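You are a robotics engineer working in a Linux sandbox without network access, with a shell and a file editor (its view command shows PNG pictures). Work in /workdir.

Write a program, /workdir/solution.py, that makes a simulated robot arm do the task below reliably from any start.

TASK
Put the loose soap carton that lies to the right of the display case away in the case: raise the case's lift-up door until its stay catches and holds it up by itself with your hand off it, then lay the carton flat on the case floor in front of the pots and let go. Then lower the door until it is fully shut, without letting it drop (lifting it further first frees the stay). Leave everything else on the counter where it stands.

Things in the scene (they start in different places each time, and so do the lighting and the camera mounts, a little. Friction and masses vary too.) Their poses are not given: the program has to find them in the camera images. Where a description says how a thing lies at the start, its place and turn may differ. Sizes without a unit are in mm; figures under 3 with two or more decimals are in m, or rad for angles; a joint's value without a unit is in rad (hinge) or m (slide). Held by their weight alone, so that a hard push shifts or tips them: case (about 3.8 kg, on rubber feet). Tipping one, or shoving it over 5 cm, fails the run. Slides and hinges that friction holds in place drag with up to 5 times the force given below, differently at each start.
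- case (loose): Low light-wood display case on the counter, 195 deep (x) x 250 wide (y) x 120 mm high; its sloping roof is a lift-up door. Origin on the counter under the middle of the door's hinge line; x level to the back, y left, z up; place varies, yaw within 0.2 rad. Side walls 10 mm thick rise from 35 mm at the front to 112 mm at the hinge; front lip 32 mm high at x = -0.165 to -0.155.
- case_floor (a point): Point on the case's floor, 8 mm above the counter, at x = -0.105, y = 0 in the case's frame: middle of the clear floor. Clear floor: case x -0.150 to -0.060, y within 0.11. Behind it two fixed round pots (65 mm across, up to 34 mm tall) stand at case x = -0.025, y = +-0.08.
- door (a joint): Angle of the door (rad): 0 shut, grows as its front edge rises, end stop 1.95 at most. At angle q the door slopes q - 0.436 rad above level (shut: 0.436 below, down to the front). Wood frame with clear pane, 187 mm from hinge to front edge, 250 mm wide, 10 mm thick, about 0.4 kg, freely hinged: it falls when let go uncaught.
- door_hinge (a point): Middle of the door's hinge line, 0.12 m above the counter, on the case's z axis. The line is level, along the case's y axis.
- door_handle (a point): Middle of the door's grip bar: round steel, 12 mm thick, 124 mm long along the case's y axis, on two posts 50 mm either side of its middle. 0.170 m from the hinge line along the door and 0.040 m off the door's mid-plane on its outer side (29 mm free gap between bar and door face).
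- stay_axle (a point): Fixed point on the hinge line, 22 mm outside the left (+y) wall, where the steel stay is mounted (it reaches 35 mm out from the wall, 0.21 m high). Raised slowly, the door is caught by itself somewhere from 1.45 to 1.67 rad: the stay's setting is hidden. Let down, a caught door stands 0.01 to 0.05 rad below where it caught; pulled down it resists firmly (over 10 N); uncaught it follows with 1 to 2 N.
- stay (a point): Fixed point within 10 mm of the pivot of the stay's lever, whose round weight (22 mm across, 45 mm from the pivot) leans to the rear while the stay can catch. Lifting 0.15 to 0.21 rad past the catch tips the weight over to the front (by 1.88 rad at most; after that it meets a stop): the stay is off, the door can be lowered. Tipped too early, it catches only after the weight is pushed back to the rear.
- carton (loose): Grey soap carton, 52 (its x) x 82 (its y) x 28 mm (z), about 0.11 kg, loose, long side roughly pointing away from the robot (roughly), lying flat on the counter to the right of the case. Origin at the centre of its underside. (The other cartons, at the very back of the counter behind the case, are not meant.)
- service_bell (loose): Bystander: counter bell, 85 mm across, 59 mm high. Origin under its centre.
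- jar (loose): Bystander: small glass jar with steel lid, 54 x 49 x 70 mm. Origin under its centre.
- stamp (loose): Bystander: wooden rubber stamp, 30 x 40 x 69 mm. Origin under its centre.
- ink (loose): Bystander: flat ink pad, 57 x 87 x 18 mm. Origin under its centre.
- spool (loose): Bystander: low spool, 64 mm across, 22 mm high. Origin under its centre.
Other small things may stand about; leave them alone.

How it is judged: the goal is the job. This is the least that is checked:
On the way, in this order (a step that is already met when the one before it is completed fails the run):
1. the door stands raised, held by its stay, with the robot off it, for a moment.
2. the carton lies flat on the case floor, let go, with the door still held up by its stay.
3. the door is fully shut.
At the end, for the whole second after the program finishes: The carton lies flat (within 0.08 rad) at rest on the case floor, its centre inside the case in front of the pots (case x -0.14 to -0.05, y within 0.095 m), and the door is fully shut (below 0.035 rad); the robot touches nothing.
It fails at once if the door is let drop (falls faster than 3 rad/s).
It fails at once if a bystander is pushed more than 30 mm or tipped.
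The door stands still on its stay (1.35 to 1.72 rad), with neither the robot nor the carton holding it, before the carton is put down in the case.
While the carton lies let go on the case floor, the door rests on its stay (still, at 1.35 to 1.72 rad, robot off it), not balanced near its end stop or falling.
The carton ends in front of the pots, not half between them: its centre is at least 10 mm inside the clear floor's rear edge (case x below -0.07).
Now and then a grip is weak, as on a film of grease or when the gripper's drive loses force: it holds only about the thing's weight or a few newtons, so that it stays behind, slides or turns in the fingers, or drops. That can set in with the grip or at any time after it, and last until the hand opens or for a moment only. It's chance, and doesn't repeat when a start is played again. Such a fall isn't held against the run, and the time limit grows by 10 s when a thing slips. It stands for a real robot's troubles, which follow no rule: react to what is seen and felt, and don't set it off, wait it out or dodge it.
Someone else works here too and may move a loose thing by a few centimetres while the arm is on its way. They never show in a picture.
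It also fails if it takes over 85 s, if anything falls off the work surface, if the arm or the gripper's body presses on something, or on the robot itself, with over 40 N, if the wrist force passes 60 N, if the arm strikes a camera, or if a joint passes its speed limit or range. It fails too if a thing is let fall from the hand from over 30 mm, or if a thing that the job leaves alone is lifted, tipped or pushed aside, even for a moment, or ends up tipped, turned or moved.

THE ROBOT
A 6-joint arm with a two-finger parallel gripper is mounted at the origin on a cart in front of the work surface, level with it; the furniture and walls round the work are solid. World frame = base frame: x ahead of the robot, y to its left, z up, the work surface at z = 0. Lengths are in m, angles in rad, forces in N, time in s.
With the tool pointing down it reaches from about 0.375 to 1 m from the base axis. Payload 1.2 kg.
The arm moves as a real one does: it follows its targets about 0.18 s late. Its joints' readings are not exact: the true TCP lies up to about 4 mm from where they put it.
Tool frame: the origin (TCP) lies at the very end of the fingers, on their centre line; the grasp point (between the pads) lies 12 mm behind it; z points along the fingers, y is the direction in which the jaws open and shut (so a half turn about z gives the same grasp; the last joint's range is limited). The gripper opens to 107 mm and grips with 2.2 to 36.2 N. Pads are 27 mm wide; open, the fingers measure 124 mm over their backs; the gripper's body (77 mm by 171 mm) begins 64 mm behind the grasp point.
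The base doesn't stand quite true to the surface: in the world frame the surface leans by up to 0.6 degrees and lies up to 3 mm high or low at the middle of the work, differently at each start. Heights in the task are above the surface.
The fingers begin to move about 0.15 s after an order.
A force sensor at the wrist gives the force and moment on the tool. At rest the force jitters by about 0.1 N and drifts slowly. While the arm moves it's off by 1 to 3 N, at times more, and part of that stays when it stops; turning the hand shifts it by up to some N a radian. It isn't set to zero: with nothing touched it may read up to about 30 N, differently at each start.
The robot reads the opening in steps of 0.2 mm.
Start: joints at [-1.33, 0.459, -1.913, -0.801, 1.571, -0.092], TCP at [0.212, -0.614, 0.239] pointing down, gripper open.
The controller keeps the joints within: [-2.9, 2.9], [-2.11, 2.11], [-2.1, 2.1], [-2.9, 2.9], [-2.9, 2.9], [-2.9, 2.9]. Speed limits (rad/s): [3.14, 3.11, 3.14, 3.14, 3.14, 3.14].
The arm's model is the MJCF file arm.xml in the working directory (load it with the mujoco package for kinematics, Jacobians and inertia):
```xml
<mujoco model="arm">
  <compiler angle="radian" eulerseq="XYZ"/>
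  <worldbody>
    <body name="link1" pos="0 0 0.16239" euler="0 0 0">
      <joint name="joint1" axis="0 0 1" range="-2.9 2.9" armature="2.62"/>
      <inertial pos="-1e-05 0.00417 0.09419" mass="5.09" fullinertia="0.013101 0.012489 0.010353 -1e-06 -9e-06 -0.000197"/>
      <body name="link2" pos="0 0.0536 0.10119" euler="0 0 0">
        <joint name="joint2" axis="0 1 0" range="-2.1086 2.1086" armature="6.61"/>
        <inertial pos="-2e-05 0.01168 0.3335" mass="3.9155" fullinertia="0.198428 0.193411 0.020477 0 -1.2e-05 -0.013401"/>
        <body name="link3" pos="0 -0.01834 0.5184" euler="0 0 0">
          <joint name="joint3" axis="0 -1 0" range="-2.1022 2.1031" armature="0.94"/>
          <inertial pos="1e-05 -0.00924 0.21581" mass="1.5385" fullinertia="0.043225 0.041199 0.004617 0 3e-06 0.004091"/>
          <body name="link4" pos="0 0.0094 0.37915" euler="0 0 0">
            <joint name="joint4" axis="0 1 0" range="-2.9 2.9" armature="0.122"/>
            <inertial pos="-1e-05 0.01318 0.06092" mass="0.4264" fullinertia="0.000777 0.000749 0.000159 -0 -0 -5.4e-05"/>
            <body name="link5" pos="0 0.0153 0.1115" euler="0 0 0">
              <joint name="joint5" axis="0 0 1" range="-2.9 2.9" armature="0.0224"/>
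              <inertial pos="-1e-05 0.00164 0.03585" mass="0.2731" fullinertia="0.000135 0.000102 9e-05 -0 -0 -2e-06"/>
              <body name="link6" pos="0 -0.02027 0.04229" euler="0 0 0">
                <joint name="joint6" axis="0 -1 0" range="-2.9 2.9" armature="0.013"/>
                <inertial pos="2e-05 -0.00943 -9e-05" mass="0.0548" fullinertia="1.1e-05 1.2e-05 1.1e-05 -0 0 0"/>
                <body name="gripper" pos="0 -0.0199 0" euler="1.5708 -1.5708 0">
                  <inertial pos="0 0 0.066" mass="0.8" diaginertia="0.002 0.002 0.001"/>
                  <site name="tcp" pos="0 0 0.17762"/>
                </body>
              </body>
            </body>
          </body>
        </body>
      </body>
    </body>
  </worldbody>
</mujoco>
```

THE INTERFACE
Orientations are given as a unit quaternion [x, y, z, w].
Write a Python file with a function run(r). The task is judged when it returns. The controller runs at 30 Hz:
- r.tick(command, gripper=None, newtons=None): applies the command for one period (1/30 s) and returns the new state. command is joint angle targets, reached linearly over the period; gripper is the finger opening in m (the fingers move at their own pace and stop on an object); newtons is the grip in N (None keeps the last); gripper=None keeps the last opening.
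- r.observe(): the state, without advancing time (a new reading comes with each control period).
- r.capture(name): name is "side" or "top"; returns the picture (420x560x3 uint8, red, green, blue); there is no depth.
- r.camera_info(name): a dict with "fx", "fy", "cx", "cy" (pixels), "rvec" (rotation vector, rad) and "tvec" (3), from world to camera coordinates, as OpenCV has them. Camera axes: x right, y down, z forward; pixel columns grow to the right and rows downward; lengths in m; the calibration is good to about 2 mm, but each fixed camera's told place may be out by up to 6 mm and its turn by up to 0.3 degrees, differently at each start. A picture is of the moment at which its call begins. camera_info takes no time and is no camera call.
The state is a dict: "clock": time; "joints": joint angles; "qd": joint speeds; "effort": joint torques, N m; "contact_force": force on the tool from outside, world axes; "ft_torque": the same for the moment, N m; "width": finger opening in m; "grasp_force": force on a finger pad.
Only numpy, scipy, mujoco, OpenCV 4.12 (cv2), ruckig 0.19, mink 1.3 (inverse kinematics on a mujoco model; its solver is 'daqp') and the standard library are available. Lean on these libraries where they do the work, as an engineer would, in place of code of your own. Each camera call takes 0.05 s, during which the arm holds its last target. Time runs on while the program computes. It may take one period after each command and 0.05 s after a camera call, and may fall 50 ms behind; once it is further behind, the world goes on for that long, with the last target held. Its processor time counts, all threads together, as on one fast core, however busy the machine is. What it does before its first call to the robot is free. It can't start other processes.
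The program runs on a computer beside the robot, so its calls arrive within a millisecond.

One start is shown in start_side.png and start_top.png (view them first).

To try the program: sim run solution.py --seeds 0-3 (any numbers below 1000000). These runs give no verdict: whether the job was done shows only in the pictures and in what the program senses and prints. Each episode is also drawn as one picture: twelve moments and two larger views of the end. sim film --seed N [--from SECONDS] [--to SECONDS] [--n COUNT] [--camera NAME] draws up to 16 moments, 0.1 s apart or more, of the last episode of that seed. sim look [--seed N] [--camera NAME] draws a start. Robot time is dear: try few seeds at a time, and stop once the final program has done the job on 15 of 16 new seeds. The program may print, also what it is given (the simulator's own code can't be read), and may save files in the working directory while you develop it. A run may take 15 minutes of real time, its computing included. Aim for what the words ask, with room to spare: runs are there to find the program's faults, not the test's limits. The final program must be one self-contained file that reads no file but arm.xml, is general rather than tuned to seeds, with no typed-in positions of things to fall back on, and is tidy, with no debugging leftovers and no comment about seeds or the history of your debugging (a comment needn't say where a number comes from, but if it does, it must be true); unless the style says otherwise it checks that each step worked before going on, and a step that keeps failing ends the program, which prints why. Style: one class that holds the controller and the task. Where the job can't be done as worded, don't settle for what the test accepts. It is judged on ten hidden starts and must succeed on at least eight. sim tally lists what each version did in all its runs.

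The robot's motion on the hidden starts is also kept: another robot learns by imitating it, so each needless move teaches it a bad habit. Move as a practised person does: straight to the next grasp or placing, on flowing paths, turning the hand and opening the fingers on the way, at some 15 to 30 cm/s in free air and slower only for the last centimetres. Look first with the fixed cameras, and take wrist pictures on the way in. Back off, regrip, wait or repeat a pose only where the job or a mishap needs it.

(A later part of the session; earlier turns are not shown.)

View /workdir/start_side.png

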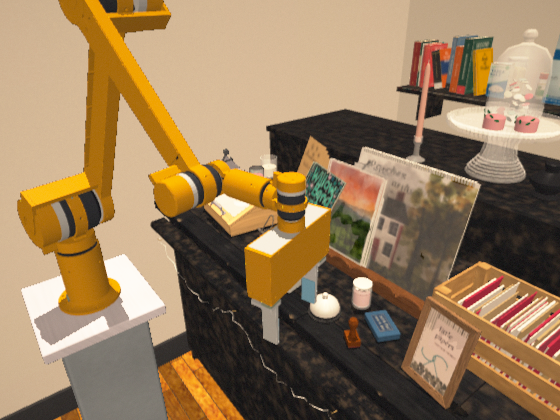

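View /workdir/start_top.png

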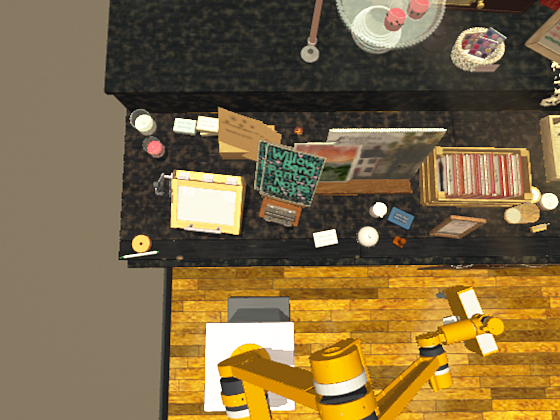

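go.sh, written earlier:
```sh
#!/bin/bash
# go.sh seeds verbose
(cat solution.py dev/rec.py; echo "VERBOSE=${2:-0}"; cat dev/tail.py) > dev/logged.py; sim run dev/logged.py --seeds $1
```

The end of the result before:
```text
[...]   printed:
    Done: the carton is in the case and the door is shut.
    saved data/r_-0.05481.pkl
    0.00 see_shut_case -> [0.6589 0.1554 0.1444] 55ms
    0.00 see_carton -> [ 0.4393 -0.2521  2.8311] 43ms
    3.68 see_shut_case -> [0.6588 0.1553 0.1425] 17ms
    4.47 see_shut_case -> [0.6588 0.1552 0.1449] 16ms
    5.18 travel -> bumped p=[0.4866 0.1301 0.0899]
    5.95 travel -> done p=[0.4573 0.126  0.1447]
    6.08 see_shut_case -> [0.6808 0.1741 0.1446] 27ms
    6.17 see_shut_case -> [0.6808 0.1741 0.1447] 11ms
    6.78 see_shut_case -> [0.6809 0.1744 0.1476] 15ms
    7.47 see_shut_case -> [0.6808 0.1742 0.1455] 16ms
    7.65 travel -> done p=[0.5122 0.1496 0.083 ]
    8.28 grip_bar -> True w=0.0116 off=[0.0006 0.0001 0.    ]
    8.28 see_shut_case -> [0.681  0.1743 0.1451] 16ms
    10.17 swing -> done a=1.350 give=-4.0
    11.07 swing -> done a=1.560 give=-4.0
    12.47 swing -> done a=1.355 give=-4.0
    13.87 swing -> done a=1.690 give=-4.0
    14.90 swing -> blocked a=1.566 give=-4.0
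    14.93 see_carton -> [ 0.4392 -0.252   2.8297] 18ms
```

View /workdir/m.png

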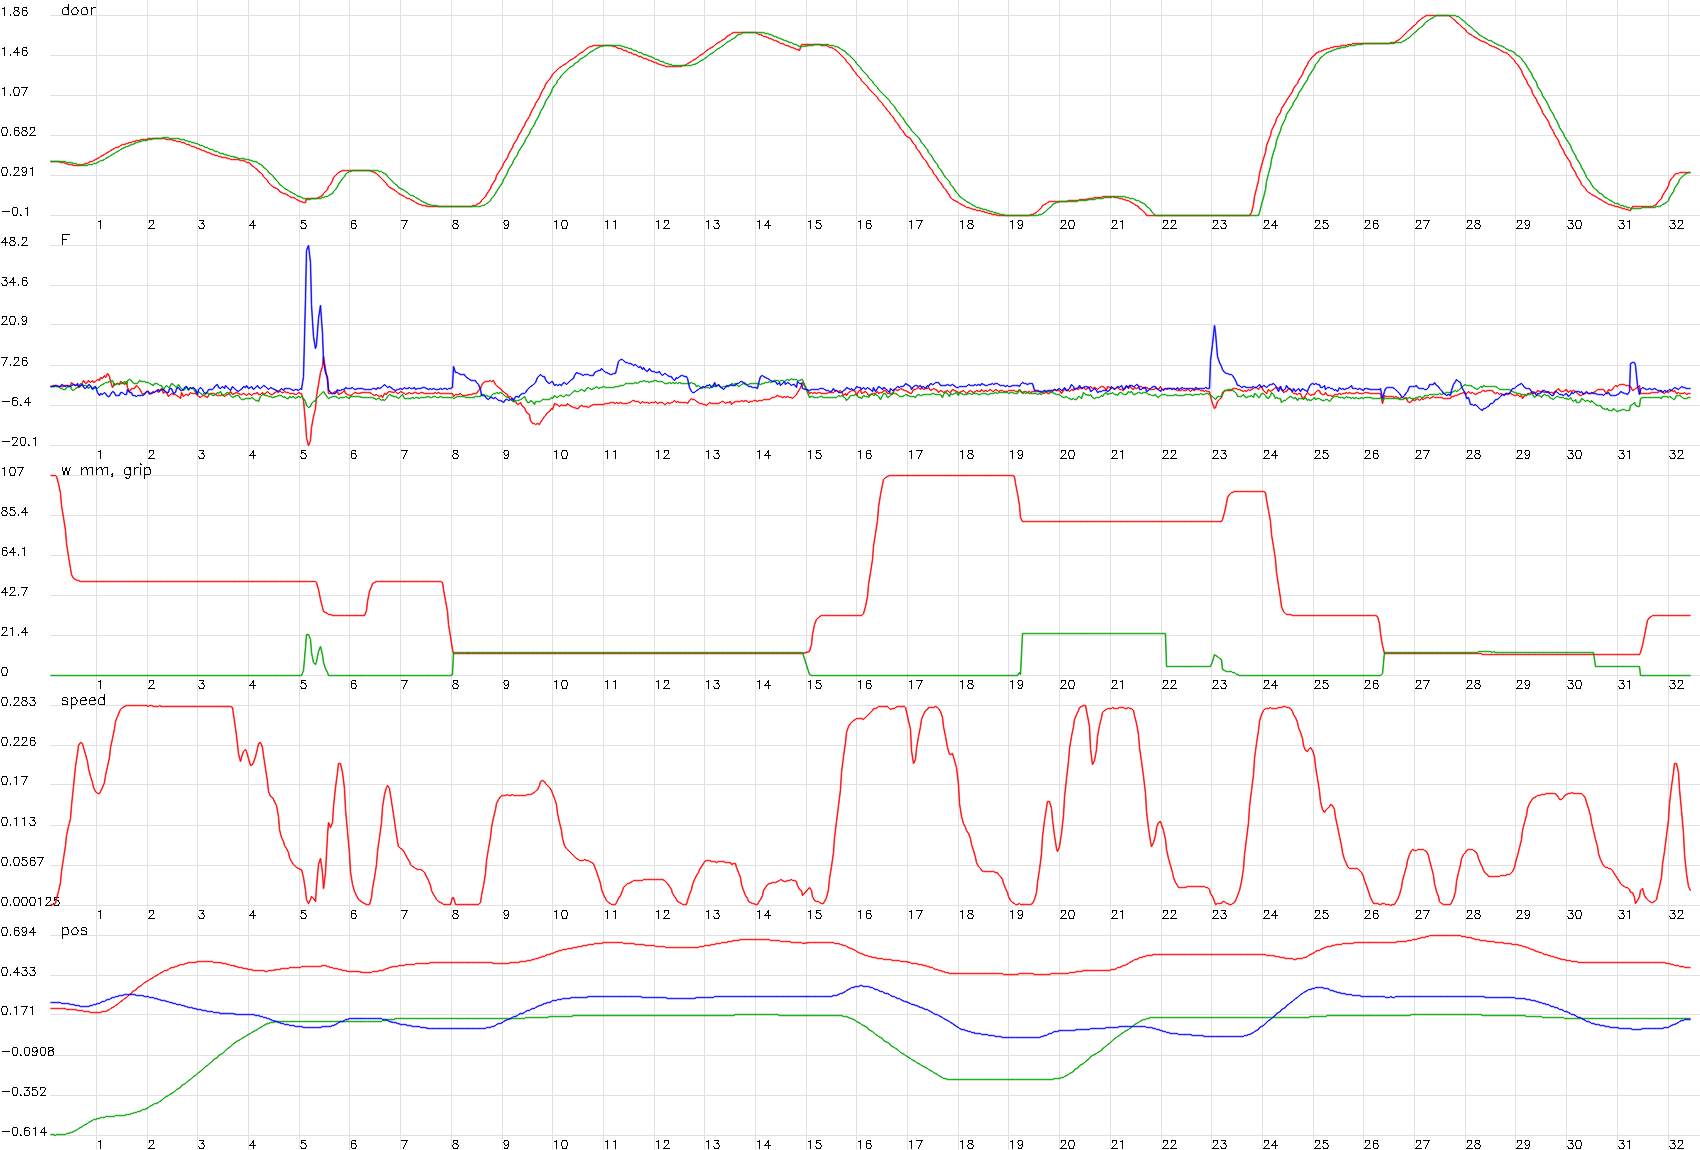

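```bash
cd /workdir; cat > /tmp/e.py <<'E'
from ed import *
sub("careful=.02, width=.05, looks=looks,","arrive=.045, careful=.02, width=WIDE_OPENING, looks=looks,")
sub("BAR_GRIP = 12.0\n","WIDE_OPENING = 0.08             # still takes in the shut door's bar if the case is nudged at the last moment\nBAR_GRIP = 12.0\n")
sub("(abs(away) < (.025, .012, .04)).all()","(abs(away) < (.032, .028, .04)).all()")
sub('''        self.open_jaws(BAR_OPENING)
        point, rot = self.fk(self.q)
''','''        self.open_jaws(max(self.state["width"], BAR_OPENING))
        point, rot = self.fk(self.q)
''')
sub("arrive=.045, careful=.025, width=grasp.opening","arrive=.04, careful=.025, width=grasp.opening")
sub('''self.travel(self.way_to_shut_bar(), arrive=.045, careful=.02, width=WIDE_OPENING, looks=looks,
                                  look=''','''self.travel(self.way_to_shut_bar(), arrive=.045, careful=.02, width=WIDE_OPENING,
                                  looks=looks, look=''')
E
PYTHONPATH=dev python /tmp/e.py; awk 'length>120' solution.py; sim run solution.py --seeds 105,200-206 | grep -v -e drawn -e printed
```

```text
seed 105: ran (32.95 s)
  peaks (forces smoothed over 0.04 s; joint_speed as a share of its limit): {'wrist_N': 17.85, 'joint_speed': 0.48}; upsets: ['case was moved 29 mm at 4.6 s']
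    Done: the carton is in the case and the door is shut.
seed 200: ran (31.85 s)
  peaks (forces smoothed over 0.04 s; joint_speed as a share of its limit): {'wrist_N': 11.88, 'joint_speed': 0.48}
    Done: the carton is in the case and the door is shut.
seed 201: ran (29.05 s)
  peaks (forces smoothed over 0.04 s; joint_speed as a share of its limit): {'wrist_N': 10.59, 'joint_speed': 0.48}
    Done: the carton is in the case and the door is shut.
seed 202: ran (31.87 s, 0.06 s of it while the program computed)
  peaks (forces smoothed over 0.04 s; joint_speed as a share of its limit): {'wrist_N': 11.2, 'joint_speed': 0.48}
    Done: the carton is in the case and the door is shut.
seed 203: ran (30.71 s, 0.06 s of it while the program computed)
  peaks (forces smoothed over 0.04 s; joint_speed as a share of its limit): {'wrist_N': 11.53, 'joint_speed': 0.48}; upsets: ['case was moved 23 mm at 5.0 s']
    Done: the carton is in the case and the door is shut.
seed 204: ran (11.15 s)
  peaks (forces smoothed over 0.04 s; joint_speed as a share of its limit): {'wrist_N': 11.79, 'joint_speed': 0.48}
    Stopped: there is no room for the hand around the carton.
seed 205: ran (29.82 s)
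  peaks (forces smoothed over 0.04 s; joint_speed as a share of its limit): {'wrist_N': 10.42, 'joint_speed': 0.48}; upsets: ['case was moved 21 mm at 4.5 s']
    Done: the carton is in the case and the door is shut.
seed 206: ran (29.65 s)
  peaks (forces smoothed over 0.04 s; joint_speed as a share of its limit): {'wrist_N': 11.51, 'joint_speed': 0.48}; upsets: ['case was moved 22 mm at 5.0 s']
    Done: the carton is in the case and the door is shut.
8 run
```

```bash
cd /workdir; dev/go.sh 204 1 | grep -v swing; cat > dev/b.py <<'E'
from chk import *
f=sorted(glob.glob('data/r_*'),key=os.path.getmtime)[-1];D,T,view=replay(f);T.rest_angle=1.5;print(f)
S=[i for i,p in enumerate(D['pics']) if p[0]=='side'];o=[]
for i in (0,S[0]-1):
    v=view(i);T.see_clutter(v);im=cv2.resize(v.image[160:280,250:410,::-1],None,fx=5,fy=5,interpolation=cv2.INTER_CUBIC);o.append(im.copy())
    for P,u in zip(T.clutter,T.project(v.camera,T.clutter)): cv2.circle(im,((u-(250,160)+.5)*5).astype(int),1,(255-int(P[2]*2000),0,int(P[2]*2000)),-1)
    o.append(im)
g=T.gap
def spy(p,x):
    r=g(p,x)
    if p==HAND: print(T.data.site_xmat[0].reshape(3,3)[:,2],[round(g([a],x),3) for a in p])
    return r
T.gap=spy
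try:T.plan_grasp()
except Failure:pass
cv2.imwrite('m.png',np.vstack([np.hstack(o[:2]),np.hstack(o[2:])]))
E
python dev/b.py
```

View /workdir/m.png

```text
seed 204: ran (11.25 s)
  peaks (forces smoothed over 0.04 s; joint_speed as a share of its limit): {'wrist_N': 11.79, 'joint_speed': 0.48}
  printed:
    Stopped: there is no room for the hand around the carton.
    saved data/r_-0.10267.pkl
    0.00 see_shut_case -> [ 0.6312  0.2032 -0.0676] 47ms
    0.00 see_carton -> [ 0.4844 -0.2668  0.891 ] 27ms
    3.58 see_shut_case -> [ 0.6313  0.2036 -0.0701] 12ms
    4.47 see_shut_case -> [ 0.6312  0.2032 -0.0659] 15ms
    5.22 see_shut_case -> [ 0.6312  0.2033 -0.0642] 12ms
    5.40 travel -> done p=[0.4614 0.2147 0.0829]
    6.00 grip_bar -> True w=0.0116 off=[ 0.0001 -0.      0.    ]
    6.00 see_shut_case -> [ 0.6311  0.2032 -0.0643] 15ms
    9.62 see_carton -> [ 0.4843 -0.2666  0.9126] 11ms
    9.62 see_carton -> [ 0.4844 -0.2659  0.8999] 7ms
seed 204 drawn, picture: /workdir/pics/film_54_204.png
1 run
data/r_-0.10267.pkl
[ 0.5779 -0.4672 -0.6691] [np.float64(-0.0), np.float64(0.05), np.float64(0.037)]
[ 0.5102 -0.4124 -0.7547] [np.float64(-0.0), np.float64(0.05), np.float64(0.037)]
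[ 0.4349 -0.3515 -0.829 ] [np.float64(-0.002), np.float64(0.05), np.float64(0.037)]
[ 0.3531 -0.2854 -0.891 ] [np.float64(-0.002), np.float64(0.05), np.float64(0.037)]
[ 0.266  -0.215  -0.9397] [np.float64(-0.002), np.float64(0.05), np.float64(0.037)]
[ 0.1749 -0.1414 -0.9744] [np.float64(-0.002), np.float64(0.05), np.float64(0.039)]
```

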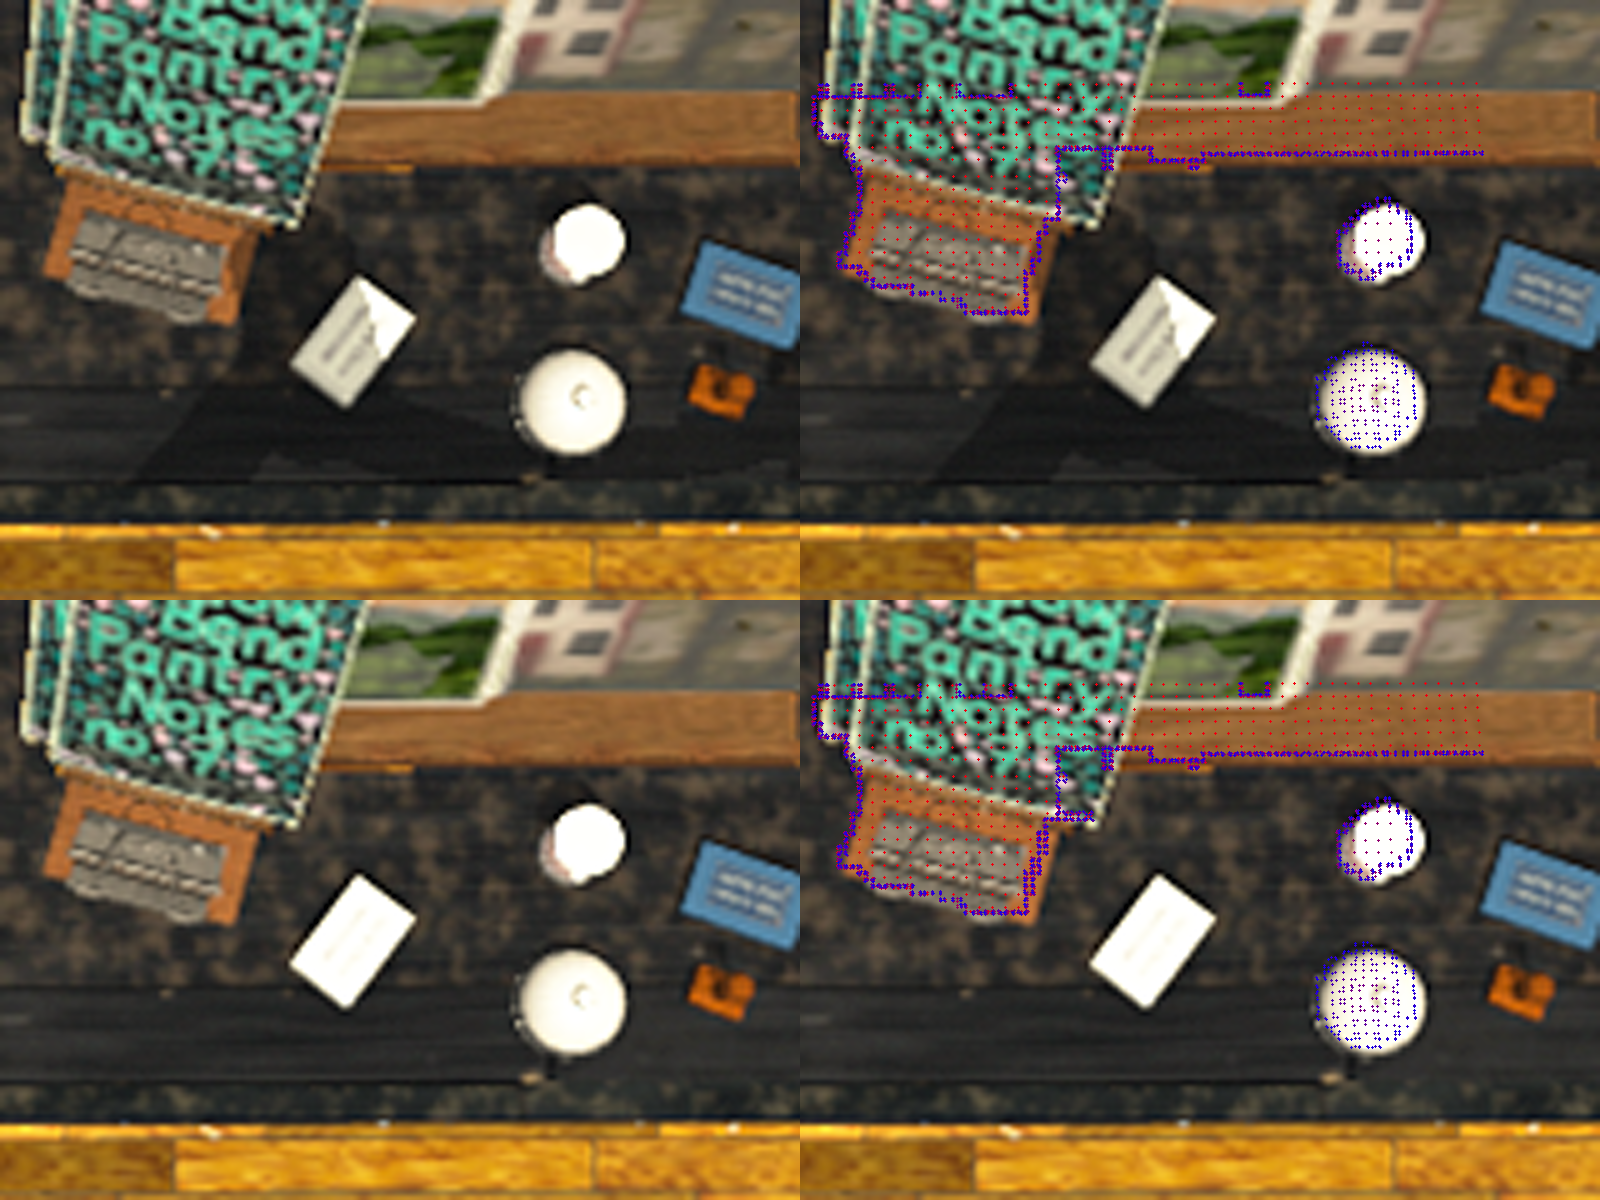

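```bash
cd /workdir && cat solution.py
```

```bash
cd /workdir && cat dev/b.py dev/off.py dev/paths.py dev/go.sh dev/ed.py dev/chk.py; ls data | head -80
```

```text
"""Put the soap carton away: raise the case's door onto its stay, lay the carton inside, shut the door.

The work lies so close to the base that the arm needs its wrist flipped (joint 5 negative), which puts
the joint 4 motor ahead of the hand. To keep that motor clear of the raised door, the hand leans far
back while it places the carton. The carton is picked with as much of that lean as the elbow allows
and rolled flat between the pads for the rest.

Poses of things are (x, y, yaw) on the counter. "Point" means the grasp point between the pads.
"""
import itertools
from types import SimpleNamespace

import cv2
import mujoco
import numpy as np
from ruckig import InputParameter, Ruckig, Trajectory
from scipy.interpolate import BSpline
from scipy.optimize import brentq, least_squares
from scipy.signal import fftconvolve
from scipy.spatial.transform import Rotation

DT = 1 / 30
X, Y, Z = np.eye(3)
RED, GREEN, BLUE = range(3)
CUBE = np.array(list(itertools.product((-1, 1), repeat=3)), float)
ANY_YAW = np.arange(0, np.pi, .2)
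ATTEMPTS = 4

# Robot
PAD_DEPTH = 0.012               # grasp point to fingertips
FINGER = 0.009                  # finger thickness
MAX_OPENING = 0.107
ELBOW_LIMIT = 2.09
JOINT_SPEED = 1.5
CRUISE = 0.28                   # speed of the grasp point in free air
NEAR_REACH = 0.43               # about as near to the base as the leaning hand can work
BUMP_FORCE = 8.0
CART_TOP = (0.150, 0.160)       # half sizes of the white plate the arm is bolted to
WRIST = ("forearm", "motor", "wrist")
HAND = ("palm", "lug", "fingers")

# Case
HINGE_HEIGHT = 0.12
HALF_WIDTH = 0.125
DOOR_LENGTH = 0.187
DOOR_SLOPE = 0.436
BAR = (0.170, 0.040)            # along the door, off the door
FLOOR_HEIGHT = 0.008
FRONT_X, LIP_X, LIP_TOP = -0.165, -0.155, 0.032
WALL_TOP = ((FRONT_X, 0.035), (0.0, 0.112))     # x and z of a side wall's top at both ends
CASE_HULL = np.array([(x, y, z) for y in (-HALF_WIDTH, HALF_WIDTH)
                      for x, top in ((FRONT_X, 0.045), (0.0, 0.125), (0.03, 0.12)) for z in (0, top)])
POT_X, POT_YS, POT_RADIUS, POT_TOP = -0.025, (-0.08, 0.08), 0.0325, 0.042

# Working the door
DOOR_TILT = np.radians(30)      # the hand keeps this lean while the bar turns between the pads
BAR_WIDTH = 0.012
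BAR_DEPTH = 0.003               # the bar lies this far behind the grasp point
BAR_OPENING = 0.032             # lets a finger pass between the bar and the raised door
WIDE_OPENING = 0.08             # still takes in the shut door's bar if the case is nudged at the last moment
BAR_GRIP = 12.0
CATCH_TRIES = (1.56, 1.69, 1.76)    # no step is long enough both to pass the catch and to tip the weight
LOWEST_REST = 1.40
HIGHEST_LIFT = 1.89
BELOW_RAISED_BAR = 0.25         # a hand lower than this must go round the raised door's edge

# Carton
CARTON = np.array([0.052, 0.082, 0.028])
GRASP_HEIGHT = 0.023
CARTON_GRIP = 22.0
LIGHT_GRIP = 4.5                # holds the weight, but lets a thing turn and slide in the pads


class Failure(Exception):
    """A step could not be done; the message says why."""


class CartonStower:
    def __init__(self, robot):
        cv2.setNumThreads(1)
        self.build_model()
        self.r = robot
        self.state = robot.observe()
        self.q = np.array(self.state["joints"])     # last joint target
        self.step = np.zeros(6)                     # its last change
        self.cameras = {name: self.read_camera(name) for name in ("top", "side")}
        self.case = self.carton = None
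        self.case_offset = np.zeros(3)              # where the hand felt the case, less where it was seen
        self.side_offset = np.zeros(3)              # carton in the top camera, less in the side camera
        self.clutter = np.zeros((0, 3))
        self.angle = 0.0                            # door angle the hand is aiming at
        self.door_speed = 0.0                       # its rate, handed from one swing to the next
        self.rest_angle = self.lifted_to = None
        self.give = 0.0                             # how far the hand has yielded along its fingers
        self.free_force = self.force                # force reading just before the bar was gripped
        self.unloaded = self.force[2]               # upward force reading a moment before a path's end

    # ------------------------------------------------------------------ geometry

    def build_model(self):
        """Add rough shapes of the arm and of a held carton to the kinematic model."""
        spec = mujoco.MjSpec.from_file("arm.xml")

        def cylinder(body, name, ends, radius):
            body.add_geom(name=name, type=mujoco.mjtGeom.mjGEOM_CYLINDER, fromto=ends, size=(radius, 0, 0))

        def box(body, name, centre, half):
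            body.add_geom(name=name, type=mujoco.mjtGeom.mjGEOM_BOX, pos=centre, size=half)

        cylinder(spec.body("link2"), "upper arm", (0, .02, 0, 0, .02, .518), .04)
        cylinder(spec.body("link3"), "elbow", (0, -.03, 0, 0, .14, 0), .05)
        cylinder(spec.body("link3"), "forearm", (0, -.015, 0, 0, -.025, .379), .028)
        cylinder(spec.body("link4"), "motor", (0, -.093, 0, 0, .02, 0), .032)
        cylinder(spec.body("link4"), "wrist", (0, .015, .03, 0, .015, .13), .027)
        cylinder(spec.body("link6"), "flange", (0, -.03, 0, 0, .062, 0), .025)
        box(spec.body("gripper"), "palm", (0, 0, .0586), (.022, .0855, .043))
        box(spec.body("gripper"), "lug", (-.039, 0, .083), (.018, .02, .018))
        box(spec.body("gripper"), "fingers", (0, 0, .1396), (.0135, .062, .038))
        box(spec.body("gripper"), "load", (0, 0, .17), CARTON / 2)
        self.model = spec.compile()
        self.model.geom_sameframe[:] = 0
        self.data = mujoco.MjData(self.model)
        self.geom = {self.model.geom(i).name: i for i in range(self.model.ngeom)}

    def fk(self, q):
        self.data.qpos[:] = q
        mujoco.mj_kinematics(self.model, self.data)
        rot = self.data.site_xmat[0].reshape(3, 3).copy()
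        return self.data.site_xpos[0] - PAD_DEPTH * rot[:, 2], rot

    def ik(self, point, rot):
        """Closed form, because the branch matters: elbow up, wrist flipped."""
        offset, shoulder, upper, fore, link, hand = .05996, .26358, .5184, .37915, .15379, .21779
        wrist = point - (hand - PAD_DEPTH) * rot[:, 2]
        reach = np.sqrt(max(wrist[0] ** 2 + wrist[1] ** 2 - offset ** 2, 0))
        q1 = np.arctan2(wrist[1], wrist[0]) - np.arctan2(offset, reach)
        local = self.yaw(-q1) @ rot
        pitch = np.pi + np.arctan2(-local[2, 2], local[0, 2])
        axis = np.array([np.sin(pitch), 0, np.cos(pitch)])
        x, z = reach - link * axis[0], wrist[2] - shoulder - link * axis[2]
        bend = np.arccos(np.clip((x * x + z * z - upper ** 2 - fore ** 2) / (2 * upper * fore), -1, 1))
        q2 = np.arctan2(x, z) - np.arctan2(fore * np.sin(bend), upper + fore * np.cos(bend))
        return np.array([q1, q2, -bend, pitch - q2 - bend, -np.arccos(-local[1, 2]),
                         np.arctan2(-axis @ local[:, 1], axis @ local[:, 0])])

    def reachable_tilt(self, point, heading, tilt):
        """The lean nearest to `tilt` that the elbow's range allows at this point."""
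        def excess(t):
            return -self.ik(point, self.hand(heading, t))[2] - ELBOW_LIMIT
        if excess(tilt) <= 0:
            return tilt
        if excess(0.0) > 0:
            raise Failure("a pose lies too close to the robot's base")
        return brentq(excess, 0.0, tilt, xtol=1e-3)

    def lean(self, point, heading, tilt, roll=0.0):
        return self.ik(point, self.hand(heading, self.reachable_tilt(point, heading, tilt), roll))

    @staticmethod
    def yaw(angle):
        c, s = np.cos(angle), np.sin(angle)
        return np.array([[c, -s, 0], [s, c, 0], [0, 0, 1]])

    def hand(self, heading, tilt, roll=0.0):
        """Fingers `tilt` off straight down, towards `heading`; at roll 0 the jaws shut level."""
        c, s = np.cos(tilt), np.sin(tilt)
        return self.yaw(heading) @ np.array([[-c, 0, s], [0, 1, 0], [-s, 0, -c]]) @ self.yaw(roll)

    def to_world(self, pose, points):
        return np.asarray(points) @ self.yaw(pose[2]).T + (pose[0], pose[1], 0)

    def to_local(self, pose, points):
        return (np.asarray(points) - (pose[0], pose[1], 0)) @ self.yaw(pose[2])

    @staticmethod
    def door_point(along, off, y=0.0, angle=0.0):
        c, s = np.cos(angle - DOOR_SLOPE), np.sin(angle - DOOR_SLOPE)
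        return np.array([-along * c + off * s, y, HINGE_HEIGHT + along * s + off * c])

    def shape_hand(self, grasp):
        """Give the model's fingers this grasp's opening and put the carton between them."""
        self.model.geom_size[self.geom["fingers"], 1] = grasp.opening / 2 + FINGER
        load, into_hand = self.model.geom("load"), self.hand(0, grasp.tilt).T
        load.size[:] = grasp.length / 2, grasp.width / 2, CARTON[2] / 2
        load.pos[:] = (self.model.site_pos[0] - PAD_DEPTH * Z
                       + into_hand @ (grasp.shift, 0, CARTON[2] / 2 - GRASP_HEIGHT))
        mujoco.mju_mat2Quat(load.quat, into_hand.flatten())

    def gap(self, parts, points):
        """Least signed distance (at most 5 cm) from points to the shapes, at the joints last given to fk."""
        least = .05
        for i in (self.geom[part] for part in parts):
            local = (points - self.data.geom_xpos[i]) @ self.data.geom_xmat[i].reshape(3, 3)
            size = self.model.geom_size[i]
            if self.model.geom_type[i] == mujoco.mjtGeom.mjGEOM_BOX:
                beyond = abs(local.T) - size[:, None]
            else:
                beyond = np.array([np.hypot(local[:, 0], local[:, 1]) - size[0], abs(local[:, 2]) - size[1]])
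            distance = np.sqrt((np.maximum(beyond, 0) ** 2).sum(0)) + np.minimum(beyond.max(0), 0)
            least = distance.min(initial=least)
        return least

    def case_outline(self):
        """Points along the open case's edges: its lip, its walls and pots, and its raised door."""
        def lines(chains):
            pairs = [(np.array(a), np.array(b)) for chain in chains for a, b in zip(chain, chain[1:])]
            points = [np.linspace(a, b, int(np.linalg.norm(b - a) / .003) + 2) for a, b in pairs]
            return self.to_world(self.case, np.vstack(points))

        def door(along, off, y):
            return self.door_point(along, off, y, self.rest_angle)

        w = HALF_WIDTH
        lip = [[(x, -w, LIP_TOP), (x, w, LIP_TOP)] for x in (LIP_X, FRONT_X)]
        walls = [[(x, y, z) for x, z in WALL_TOP] for y in (-w, .01 - w, w - .01)]
        pots = [[(POT_X - POT_RADIUS * np.sin(a), y + POT_RADIUS * np.cos(a), POT_TOP)
                 for a in np.linspace(0, np.pi, 9)] for y in POT_YS]
        frame = [[door(.04, off, -w), door(DOOR_LENGTH, off, -w), door(DOOR_LENGTH, off, w), door(.04, off, w)]
                 for off in (-.005, .005)]
        pane = [[door(along, -.005, -w), door(along, -.005, w)] for along in (.08, .13)]
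        return SimpleNamespace(lip=lines(lip), walls=lines(walls + pots), door=lines(frame + pane))

    # ------------------------------------------------------------------ motion

    def tick(self, q=None, width=None, newtons=None):
        q = self.q if q is None else np.array(q)
        self.step, self.q = q - self.q, q
        self.state = self.r.tick(q, width, newtons)

    def wait(self, seconds, width=None, newtons=None):
        for _ in range(round(seconds / DT)):
            self.tick(None, width, newtons)

    def halt(self):
        """Stop where the arm is, not where its target has run ahead to."""
        self.tick(self.state["joints"])
        self.tick()

    @property
    def force(self):
        return np.array(self.state["contact_force"])

    @property
    def point(self):
        return self.fk(self.state["joints"])[0]

    @staticmethod
    def ramp(start, end, speed, accel, v_start=0.0, v_end=0.0):
        """A jerk-limited move of one number, sampled at the control rate."""
        move, profile = InputParameter(1), Trajectory(1)
        move.current_position, move.current_velocity = [start], [v_start]
        move.target_position, move.target_velocity = [end], [v_end]
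        move.max_velocity, move.max_acceleration, move.max_jerk = [speed], [accel], [8 * accel]
        Ruckig(1).calculate(move, profile)
        times = np.linspace(0, profile.duration, max(2, round(profile.duration / DT) + 1))[1:]
        return np.array([profile.at_time(t)[0][0] for t in times])

    @staticmethod
    def spline(corners):
        """A curve that rounds the corners of a joint-space polygon, so it keeps within joint ranges."""
        corners = np.array(corners)
        degree = min(2, len(corners) - 1)
        knots = np.r_[[0] * degree, np.linspace(0, 1, len(corners) - degree + 1), [1] * degree]
        return BSpline(knots, corners, degree)

    def timed_path(self, corners, arrive, careful, through):
        """Joint targets along a spline that carries on from the present motion and slows for bends."""
        speed_now = np.linalg.norm(self.fk(self.q + self.step)[0] - self.fk(self.q)[0]) / DT
        moving = speed_now > .02
        curve = self.spline([self.q] + [self.q + 2 * self.step] * int(moving) + list(corners))
        u = np.linspace(0, 1, 120)
        joints = curve(u)
        moves = np.diff([self.fk(q)[0] for q in joints], axis=0)
        steps = np.linalg.norm(moves, axis=1) + 1e-7
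        done = np.cumsum(steps) - steps / 2
        bend = np.linalg.norm(np.gradient(moves / steps[:, None], axis=0), axis=1) / steps
        pace = np.maximum(np.sqrt(bend / .9), abs(np.diff(joints, axis=0)).max(1) / JOINT_SPEED / steps)
        limit = np.minimum(CRUISE, 1 / pace)
        limit = np.sqrt((limit ** 2 + 2 * .7 * abs(done - done[:, None])).min(1))    # brake ahead of slow stretches
        limit = np.minimum(limit, (speed_now if moving else .08) + 4 * done)
        limit = np.minimum(limit, arrive + 4.5 * np.maximum(steps.sum() - done - careful, 0))
        times = np.r_[0, np.cumsum(steps / limit)]
        return curve(np.interp(self.ramp(0, times[-1], 1, 5, float(moving), float(through)), times, u))

    def travel(self, corners, arrive=.05, careful=.0, through=False, width=None, after=.0, looks=(), look=None,
               holding=None):
        """Follow a path. Returns "done", "bumped", "dropped", or "moved" when `look` says so.

        The last `careful` metres are taken at the speed `arrive`, which is kept at the end if `through`.
        The opening `width` is ordered `after` metres from the start; `holding` is the width of a held thing.
        `look` is called at the distances from the end listed in `looks`, which it uses up.
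        """
        joints = self.timed_path(corners, arrive, careful, through)
        points = np.array([self.fk(q)[0] for q in joints])
        recent, unloading = [self.force], 0 if self.step.any() else 10     # ticks in which an old contact may let go
        for i, (q, point) in enumerate(zip(joints, points)):
< truncated lines 297-799 >
...se `laid`, then free the stay and lower the door."""
        for _ in range(ATTEMPTS):
            in_case = self.point[2] < HINGE_HEIGHT
            outcome = self.travel(self.way_to_raised_bar(), careful=.02, width=BAR_OPENING, after=.09 * in_case)
            if outcome == "bumped" and self.point[2] < BELOW_RAISED_BAR:
                continue
            if outcome == "done" and laid is not None:
                if not self.carton_in_case(laid):
                    raise Failure("the carton is not seen where it was laid")
                laid = None
            lowered = outcome == "done" and self.grip_bar(self.rest_angle + .01) and self.lower_door()
            self.back_off_bar()
            if lowered or self.look_at_shut_case() is not None:
                return
            self.update_case(self.see_open_case(self.snap("top")), .015)
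        raise Failure("the hand cannot get a lasting grip on the raised door's bar")

    # ------------------------------------------------------------------ the carton

    def plan_grasp(self):
        """Choose the pair of faces and the lean: as much as the elbow and the clutter allow."""
        bearing = np.arctan2(self.carton[1], self.carton[0])
        options, case = [], self.case_outline()
        obstacles = np.vstack([self.clutter, case.lip, case.walls])
        for turn in range(4):
            heading = (self.carton[2] + turn * np.pi / 2 + np.pi) % (2 * np.pi) - np.pi
            if abs(heading - bearing) > np.radians(75):
                continue
            length, width = CARTON[:2] if turn % 2 == 0 else CARTON[1::-1]
            shift = max(length / 2 - .03, 0)
            point = self.to_world((*self.carton[:2], heading), (-shift, 0, GRASP_HEIGHT))
            most = self.reachable_tilt(point, heading, np.radians(48))
            for tilt in np.arange(most, np.radians(10), -np.radians(7)):
                grasp = SimpleNamespace(point=point, heading=heading, tilt=tilt, length=length, width=width,
                                        shift=shift, opening=min(width + .026, MAX_OPENING))
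                self.shape_hand(grasp)
                self.fk(self.ik(point, self.hand(heading, tilt)))
                gap = min(self.gap(HAND, obstacles), self.gap(WRIST, case.door))
                options.append((100 * min(gap, .014) + tilt - .5 * (heading - bearing) ** 2, gap, grasp))
                if gap > .014:
                    break
        options = [option for option in options if option[1] > .002]
        if not options:
            raise Failure("there is no room for the hand around the carton")
        return max(options, key=lambda option: option[0])[2]

    def way_to_carton(self, grasp):
        """Come down on the carton from above; from the raised door, first draw back off the bar."""
        point = self.fk(self.q)[0]
        top = np.clip(point[2] - grasp.point[2] - .025, .05, .14)
        corners = [self.lean(grasp.point + z * Z, grasp.heading, grasp.tilt) for z in (top, .035, 0)]
        if not self.at_raised_bar():
            return corners
        clear = self.to_world(self.case, self.door_point(DOOR_LENGTH, 0, -.1, self.rest_angle) + (-.1, 0, .06))
        return [self.bar_joints(self.rest_angle, .09), self.lean(clear, self.case[2], DOOR_TILT, np.pi / 3)] + corners

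    def at_raised_bar(self):
        return np.linalg.norm(self.fk(self.q)[0] - self.fk(self.bar_joints(self.rest_angle))[0]) < .02

    def carton_moved(self):
        seen = self.look_at_carton()
        if seen is None or np.linalg.norm((seen - self.carton) * (1, 1, .03)) < .0055:
            return False
        self.carton = seen
        return True

    def pick(self):
        """Go and grip the carton. Returns the grasp, or None if the carton was missed."""
        looks, outcome = [.25, .055] if self.at_raised_bar() else [], "moved"
        while outcome == "moved":
            grasp = self.plan_grasp()
            outcome = self.travel(self.way_to_carton(grasp), arrive=.04, careful=.025, width=grasp.opening,
                                  after=.13 * self.at_raised_bar(), looks=looks, look=self.carton_moved)
        if outcome == "bumped":
            if np.linalg.norm(self.point - grasp.point) > .007:
                return None
            self.tick(self.ik(self.point + .002 * Z, self.hand(grasp.heading, grasp.tilt)))
        self.tick(None, 0.0, CARTON_GRIP)
        grasp.place = self.plan_place(grasp)
        for _ in range(25):
            gripping = self.state["width"] < grasp.width + .002 and self.state["grasp_force"] > 1
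            if gripping or self.slipped_out(grasp.width):
                break
            self.tick()
        return grasp if abs(self.state["width"] - grasp.width) < .005 else None

    def pivot_point(self, grasp, place, rock):
        """The grasp point while the carton stands on one bottom edge, its far end raised by `rock`."""
        edge = -np.copysign(grasp.length / 2, rock)
        arm = -edge - grasp.shift
        along = edge + arm * np.cos(rock) - GRASP_HEIGHT * np.sin(rock)
        height = FLOOR_HEIGHT + arm * np.sin(rock) + GRASP_HEIGHT * np.cos(rock)
        centre = self.to_world(self.case, place.centre)
        return self.to_world((*centre[:2], self.case[2] + place.turn), (along, 0, height))

    def plan_place(self, grasp):
        """Choose the spot, turn and lean that leave the arm room under the door, with little to roll flat."""
        self.shape_hand(grasp)
        case, pots = self.case_outline(), np.array([(POT_X, y, 0) for y in POT_YS])
        half = np.array([grasp.length, grasp.width]) / 2
        tilts = grasp.tilt + .035 * np.array(sorted(range(-8, 26), key=abs))
        best = (np.inf, -1.0, None)

        def joints(place, rock):
            return self.ik(self.pivot_point(grasp, place, rock), self.hand(self.case[2] + place.turn, place.tilt))

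        for turn, tilt in itertools.product((0, .15, -.15, .3, -.3), tilts[(tilts > .65) & (tilts < 1.1)]):
            rock, depth = tilt - grasp.tilt, half @ (np.cos(turn), abs(np.sin(turn)))
            if abs(rock) + abs(turn) / 3 > best[0]:
                continue
            place = SimpleNamespace(centre=np.array([LIP_X + .012 + depth, 0, 0]), turn=turn, tilt=tilt)
            for _ in range(2):
                self.fk(joints(place, rock))
                short = .009 - self.gap(("load",), case.lip)
                self.fk(joints(place, 0))
                place.centre[0] += 1.3 * max(short, .008 - self.gap(("fingers",), case.lip), 0)
            front = place.centre[0]
            for y in (0, -.02, .02, -.04, .04):
                place = SimpleNamespace(centre=np.array([front, y, 0]), turn=turn, tilt=tilt)
                deeper = max(-joints(place, max(rock, 0))[2] - ELBOW_LIMIT, 0) * .45    # metres per radian of elbow
                place.centre[0] += deeper
                beyond = abs(self.to_local((*place.centre[:2], turn), pots)[:, :2]) - half
                if np.linalg.norm(np.maximum(beyond, 0), axis=1).min() < POT_RADIUS + .007 or place.centre[0] > -.085:
                    continue
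                self.fk(joints(place, min(rock, 0)))
                room = self.gap(WRIST, case.door)
                cost = abs(rock) + abs(turn) / 3 + abs(y) + deeper + 40 * max(.025 - room, 0)
                if (cost < best[0] and -joints(place, max(rock, 0))[2] < ELBOW_LIMIT + .003
                        and self.gap(("palm", "fingers"), case.walls) > .009):
                    best = (cost, room, place)
        if best[1] < 0:
            raise Failure("the arm has no room to lay the carton under the raised door")
        return best[2]

    def way_to_case(self, grasp):
        """A low carry over free counter, in front of whatever stands between, and in over the lip."""
        place, case = grasp.place, self.case_outline()
        heading = self.case[2] + place.turn
        here = self.fk(self.q)[0]
        touch = self.pivot_point(grasp, place, place.tilt - grasp.tilt)
        x, y, _ = self.clutter.T
        ahead = x < max(here[0], touch[0]) + .06
        line = (here[1], touch[1]), (here[0], touch[0])
        between = (y > here[1]) & (y < touch[1]) & (x < np.interp(y, *line) + .06)
        obstacles = np.vstack([self.clutter[ahead & (y > here[1] - .12)], case.lip, case.walls])
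        best = (-np.inf, None)
        for room, height in ((.03, .095), (.045, .1), (.06, .105), (.045, .125), (.065, .13), (.0, .18)):
            stations = []       # x, y, z and the share of the hand's turn
            if here[2] < .05:
                stations.append((*here[:2], .065 if between.any() else height, 0))
            if between.any():
                first, last = max(y[between].min() - .06, here[1] + .01), y[between].max() + .05
                for lane_y, z, turned in ((first, height - .025, .45), (last, height, .85)):
                    lane_x = min(x[between].min() - room - grasp.length / 2 - grasp.shift, np.interp(lane_y, *line))
                    if stations or lane_y > here[1] + .05:
                        stations.append((lane_x, lane_y, z, turned))
            corners = [self.lean(np.array(point), grasp.heading + turned * (heading - grasp.heading), grasp.tilt)
                       for *point, turned in stations]
            corners += [self.lean(np.r_[touch[:2], z], heading, place.tilt)
                        for z in (height + .005, touch[2] + .04, touch[2] + .018)]
            gap = np.inf
            for q in self.spline([self.q] + corners)(np.linspace(.15, .72, 18)):
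                self.fk(q)
                gap = min(gap, self.gap(("load", "fingers", "palm"), obstacles), self.gap(("motor", "lug"), case.door))
                if gap < best[0]:
                    break
            if gap > best[0]:
                best = (gap, corners)
            if gap > .012:
                break
        if best[0] < 0:
            raise Failure("there is no free way from the carton to the case")
        return best[1]

    def carry(self, grasp):
        """Take the held carton to just above its place. False if it slips out on the way."""
        looks = [.27]
        for _ in range(ATTEMPTS):
            outcome = self.travel(self.way_to_case(grasp), arrive=.04, through=True, holding=grasp.width, looks=looks,
                                  look=lambda: self.update_case(self.see_open_case(self.snap("top")), .008))
            if outcome in ("done", "dropped"):
                return outcome == "done"
            if outcome == "bumped":
                point, rot = self.fk(self.q)
                if np.linalg.norm((point - self.pivot_point(grasp, grasp.place, 0)) * (1, 1, .3)) < .018:
                    return True
                self.travel([self.ik(point + .025 * Z, rot)])
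                self.update_case(self.see_open_case(self.snap("top")), .005)
            grasp.place = self.plan_place(grasp)
        raise Failure("the hand keeps striking something while it carries the carton")

    def lay(self, grasp):
        """Set the carton down by feel, roll it flat and let go. Returns its pose, or None if it slipped out."""
        place = grasp.place
        rock = place.tilt - grasp.tilt
        touch, flat = self.pivot_point(grasp, place, rock), self.pivot_point(grasp, place, 0)
        point, rot = self.fk(self.q)
        self.tick(self.q + self.step, 0.0, LIGHT_GRIP)
        heights = np.arange(self.fk(self.q)[0][2], flat[2] - .012, -.025 * DT)[1:]
        self.creep([np.r_[point[:2], z] for z in heights], rot, self.unloaded + 2.5, grasp.width)
        if self.slipped_out(grasp.width):
            return None
        miss = self.fk(self.q)[0] - touch
        # An early touch means that the carton has slid or turned in the pads: the floor sets it right.
        if abs(rock) > .05 or miss[2] > .008:
            end = np.clip(miss, -.005, .004)
            arc = [self.pivot_point(grasp, place, rock * (1 - s)) + miss + s * (end - miss)
                   for s in self.ramp(0, 1, 2.5, 12)]
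            self.creep(arc + arc[-1:] * 3, rot, self.unloaded + 20, grasp.width)
        self.open_jaws(min(grasp.width + .016, MAX_OPENING))
        across = np.pi / 2 if grasp.length > grasp.width else 0
        return np.array([*self.to_world(self.case, place.centre)[:2], self.case[2] + place.turn + across])

    def find_carton_again(self):
        """After a miss or a drop, lift the opening hand and look. Returns the carton's pose if it fell into place."""
        point, rot = self.fk(self.q)
        heading, tilt = np.arctan2(rot[1, 2], rot[0, 2]), np.arccos(-rot[2, 2])
        if not self.slipped_out(CARTON[0]):
            self.open_jaws(MAX_OPENING)
        above = np.r_[point[:2], max(point[2], .125)]
        aside = np.array([min(point[0], NEAR_REACH), point[1] + (.16 if point[1] < -.1 else -.2), .2])
        for viewpoint, radius in ((above, .12), (aside, .3)):
            self.travel([self.lean(viewpoint, heading, tilt)], arrive=.15, width=MAX_OPENING, after=.015)
            self.wait(.25, MAX_OPENING)
            for name, offset in (("top", 0), ("side", self.side_offset)):
                view = self.snap(name)
                seen = self.search_carton(view, point, radius)
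                if seen is not None:
                    self.carton = seen + offset
                    return None
                seen = self.search_case_floor(view, offset)
                if seen is not None:
                    x, y, _ = self.to_local(self.case, (*seen[:2], 0))
                    if x > -.074 or abs(y) > .092:
                        raise Failure("the carton fell into the case, but not onto the clear floor")
                    return seen
        raise Failure("the carton is not seen lying flat")

    def stow_carton(self):
        """Starts with the hand still on the raised door's bar. Returns the carton's pose in the case."""
        self.tick(None, BAR_OPENING)
        view = self.snap("top")
        seen = self.search_carton(view, self.carton, .1)
        if seen is not None:
            self.carton = seen
            self.see_clutter(view)
            seen = self.see_carton(self.snap("side"), self.carton, .03, self.carton[2:])
        if seen is not None:
            self.side_offset = self.carton - seen
        self.open_jaws(BAR_OPENING)
        for _ in range(ATTEMPTS):
            grasp = self.pick()
            laid = self.lay(grasp) if grasp and self.carry(grasp) else None
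            if laid is None:
                laid = self.find_carton_again()
            if laid is not None:
                self.give = 0.0
                return laid
        raise Failure("the carton keeps escaping the grip")

    def run(self):
        try:
            self.survey()
            self.open_door()
            self.shut_door(self.stow_carton())
            print("Done: the carton is in the case and the door is shut.")
        except Failure as reason:
            print(f"Stopped: {reason}.")


def run(r):
    CartonStower(r).run()
```

```text
from chk import *
f=sorted(glob.glob('data/r_*'),key=os.path.getmtime)[-1];D,T,view=replay(f);T.rest_angle=1.5;print(f)
S=[i for i,p in enumerate(D['pics']) if p[0]=='side'];o=[]
for i in (0,S[0]-1):
    v=view(i);T.see_clutter(v);im=cv2.resize(v.image[160:280,250:410,::-1],None,fx=5,fy=5,interpolation=cv2.INTER_CUBIC);o.append(im.copy())
    for P,u in zip(T.clutter,T.project(v.camera,T.clutter)): cv2.circle(im,((u-(250,160)+.5)*5).astype(int),1,(255-int(P[2]*2000),0,int(P[2]*2000)),-1)
    o.append(im)
g=T.gap
def spy(p,x):
    r=g(p,x)
    if p==HAND: print(T.data.site_xmat[0].reshape(3,3)[:,2],[round(g([a],x),3) for a in p])
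    return r
T.gap=spy
try:T.plan_grasp()
except Failure:pass
cv2.imwrite('m.png',np.vstack([np.hstack(o[:2]),np.hstack(o[2:])]))
import sys,time;sys.path.insert(0,'.');sys.path.insert(0,'dev')
from common import *
from solution import *
class Fake:
    def __init__(s,D): s.D=D
    def observe(s): return s.D['s']
    def camera_info(s,n): return s.D[n][1]
    def capture(s,n): return s.D[n][0]
def make(k):
    D=pickle.load(open(f'data/p{k}.pkl','rb'));T=CartonStower(Fake(D));T.survey();return T
def tm(f,*a):
    t=time.process_time();o=f(*a);return o,round((time.process_time()-t)*1e3)
if __name__=='__main__':
  out=[]
  for k in range(12):
    T,t0=tm(make,k);T.rest_angle=1.42
    g,t1=tm(T.plan_grasp);T.pose_scene(g);T.q=T.ik(g.point,T.hand(g.heading,g.tilt));T.fk(T.q);gap=T.clutter_gap(("fingers","palm","lug"))
    g.place,t2=tm(T.plan_place,g);p=g.place
    c,t3=tm(T.way_to_case,g)
    print(k,T.case,T.carton,'w%.0f h%.0f t%.0f gap%.0f'%(g.width*1e3,np.degrees(g.heading),np.degrees(g.tilt),gap*1e3),p.centre[:2],'turn%.0f t%.0f'%(np.degrees(p.turn),np.degrees(p.tilt)),T.fk(c[1])[0],len(T.clutter),t0,t1,t2,t3)
    im=T.r.capture('top')[140:280,190:400,::-1];im=cv2.resize(im,None,fx=2.8,fy=2.8)
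    for P,u in zip(T.clutter,T.project(T.cameras['top'],T.clutter)): cv2.circle(im,((u-(190,140)+.5)*2.8).astype(int),1,(255-int(P[2]*2000),0,int(P[2]*2000)),-1)
    cv2.polylines(im,[((T.project(T.cameras['top'],[T.fk(q)[0] for q in T.spline([T.q]+c)(np.linspace(0,1,50))])-(190,140))*2.8).astype(int)],False,(0,255,0))
    out.append(im)
  cv2.imwrite('m.png',np.vstack([np.hstack(out[i:i+3]) for i in range(0,12,3)]))
from off import *
ARM=WRIST+HAND+('flange',)
def scan(T,P,parts,others,clut=()):
    g=[];c=[];o=vars(T.case_outline())
    for q in P:
        T.fk(q);g.append(min((T.gap([a],o[b]),a,b) for a in parts for b in others));c.append(T.gap(clut,T.clutter))
    i=min(range(len(g)),key=lambda i:g[i][0]);return '%3.0f %s/%s@%.2f c%.0f'%(g[i][0]*1e3,g[i][1][:3],g[i][2][:4],i/len(g),min(c)*1e3)
ALL=('lip','walls','door')
for k in range(12):
  T,t0=tm(make,k);seen=T.case.copy();print('survey',t0)
  for rest,case in ((1.40,seen),(1.66,seen),(1.40,np.array([[.62,.125,-.2],[.62,.225,-.2],[.675,.225,-.2],[.62,.125,.2],[.675,.125,-.2],[.62,.125,0]])[k%6])):
    T.case=case;T.rest_angle=rest;T.q=T.bar_joints(rest);T.step*=0
    try:
        g=T.plan_grasp();T.shape_hand(g);P=T.timed_path(T.way_to_carton(g),.045,.025,False);T.model.geom_size[T.geom['fingers'],1]=.024
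        a=scan(T,P[:],ARM,ALL,HAND)+' %.1fs'%(len(P)/30);T.q=P[-1];g.place,t1=tm(T.plan_place,g);p=g.place
        cs,t=tm(T.way_to_case,g);P=T.timed_path(cs,.04,0,True);zmax=max(T.fk(q)[0][2] for q in P)
        b=scan(T,P,ARM+('load',),ALL,('palm','fingers','load'))+' z%.0f %.1fs %d+%dms'%(zmax*1e3,len(P)/30,t1,t)
        T.q=T.ik(T.pivot_point(g,p,0),T.hand(T.case[2]+p.turn,p.tilt));T.fk(T.q);dd=T.gap(WRIST,T.case_outline().door);e=-T.q[2]
        P=T.timed_path(T.way_to_raised_bar(),.05,.02,False);T.model.geom_size[T.geom['fingers'],1]=(g.width+.016)/2+.009
        c=scan(T,P[:25],ARM,ALL);T.model.geom_size[T.geom['fingers'],1]=.025
        c+=' '+scan(T,P[25:],ARM,('door',))+' %.1fs'%(len(P)/30)
        print(k,rest,'t%.0f>%.0f d%.0f e%.2f x%.0f y%.0f h%.0f'%(np.degrees(g.tilt),np.degrees(p.tilt),dd*1e3,e,*p.centre[:2]*1e3,np.degrees(p.turn)),'|',a,'|',b,'|',c)
    except Failure as e: print(k,rest,case,e)
#!/bin/bash
# go.sh seeds verbose
(cat solution.py dev/rec.py; echo "VERBOSE=${2:-0};INJECT=${3:-None}"; cat dev/tail.py) > dev/logged.py; sim run dev/logged.py --seeds $1
import re
def sub(a,b,f='solution.py'):
    s=open(f).read();assert s.count(a)==1,(s.count(a),a);open(f,'w').write(s.replace(a,b))
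def method(name,new,f='solution.py'):
    s=open(f).read();m=re.search(r'    def %s\(.*?(?=\n    def |\n    @|\n    # ---|\n\ndef )'%name,s,re.S);assert m,name
    open(f,'w').write(s[:m.start()]+new.strip('\n')+'\n'+s[m.end():])
from off import *
import glob,os
class Play:
    def __init__(s,D): s.D=D;s.i=0
    def observe(s): return s.D['pics'][0][1]
    def camera_info(s,n): return s.D['info'][n]
    def capture(s,n): return s.D['pics'][s.i][2]
def replay(f):
    D=pickle.load(open(f,'rb'));r=Play(D);T=CartonStower(r);T.survey();T.case=D['case'];T.side_offset=D['side_offset']
    def view(i): r.i=i;T.state=D['pics'][i][1];return T.snap(D['pics'][i][0])
    return D,T,view
def crop(v,T,p,h=45,k=3,mask=False):
    u=T.project(v.camera,p).astype(int);im=v.image if not mask else (v.image*(.6+.4*v.free[...,None])).astype('u1')
    return cv2.resize(im[u[1]-h:u[1]+h,u[0]-h:u[0]+h,::-1],None,fx=k,fy=k,interpolation=cv2.INTER_CUBIC)
if __name__=='__main__':
  cols=[]
  for f in sorted(glob.glob('data/r_*'),key=os.path.getmtime)[-int(sys.argv[1]):]:
    D,T,view=replay(f);S=[i for i,p in enumerate(D['pics']) if p[0]=='side']
    if len(S)<3: continue
    v=view(S[-2]);seen=T.search_case_floor(v,T.side_offset)
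    print(f,None if seen is None else (T.to_local(T.case,(*seen[:2],0))[:2],round((seen[2]-T.case[2]+.8)%np.pi-.8,2)),'shut seen:',(view(-2) and T.look_at_shut_case()) is not None)
    c=T.to_world(T.case,(-.1,0,.05))
    cols.append(np.vstack([crop(view(S[1]),T,(*T.carton[:2],.03),mask=True),crop(view(S[-2]),T,c),crop(view(-1),T,c)]))
  while len(cols)%6: cols.append(0*cols[0])
  cv2.imwrite('m.png',np.vstack([np.hstack(cols[i:i+6]) for i in range(0,len(cols),6)]))
l_-0.05481.txt
l_-0.07516.txt
l_-0.07605.txt
l_-0.07753.txt
l_-0.07964.txt
l_-0.08244.txt
l_-0.08331.txt
l_-0.08598.txt
l_-0.08693.txt
l_-0.08777.txt
l_-0.08953.txt
l_-0.09031.txt
l_-0.09232.txt
l_-0.09809.txt
l_-0.10007.txt
l_-0.10267.txt
l_-0.11149.txt
l_-0.11427.txt
l_-0.11714.txt
p0.pkl
p1.pkl
p10.pkl
p11.pkl
p2.pkl
p3.pkl
p4.pkl
p5.pkl
p6.pkl
p7.pkl
p8.pkl
p9.pkl
r_-0.05481.pkl
r_-0.07516.pkl
r_-0.07605.pkl
r_-0.07753.pkl
r_-0.07964.pkl
r_-0.08244.pkl
r_-0.08331.pkl
r_-0.08383.pkl
r_-0.08598.pkl
r_-0.08693.pkl
r_-0.08777.pkl
r_-0.08953.pkl
r_-0.09031.pkl
r_-0.09232.pkl
r_-0.09809.pkl
r_-0.10007.pkl
r_-0.10267.pkl
r_-0.11149.pkl
r_-0.11427.pkl
r_-0.11714.pkl
```

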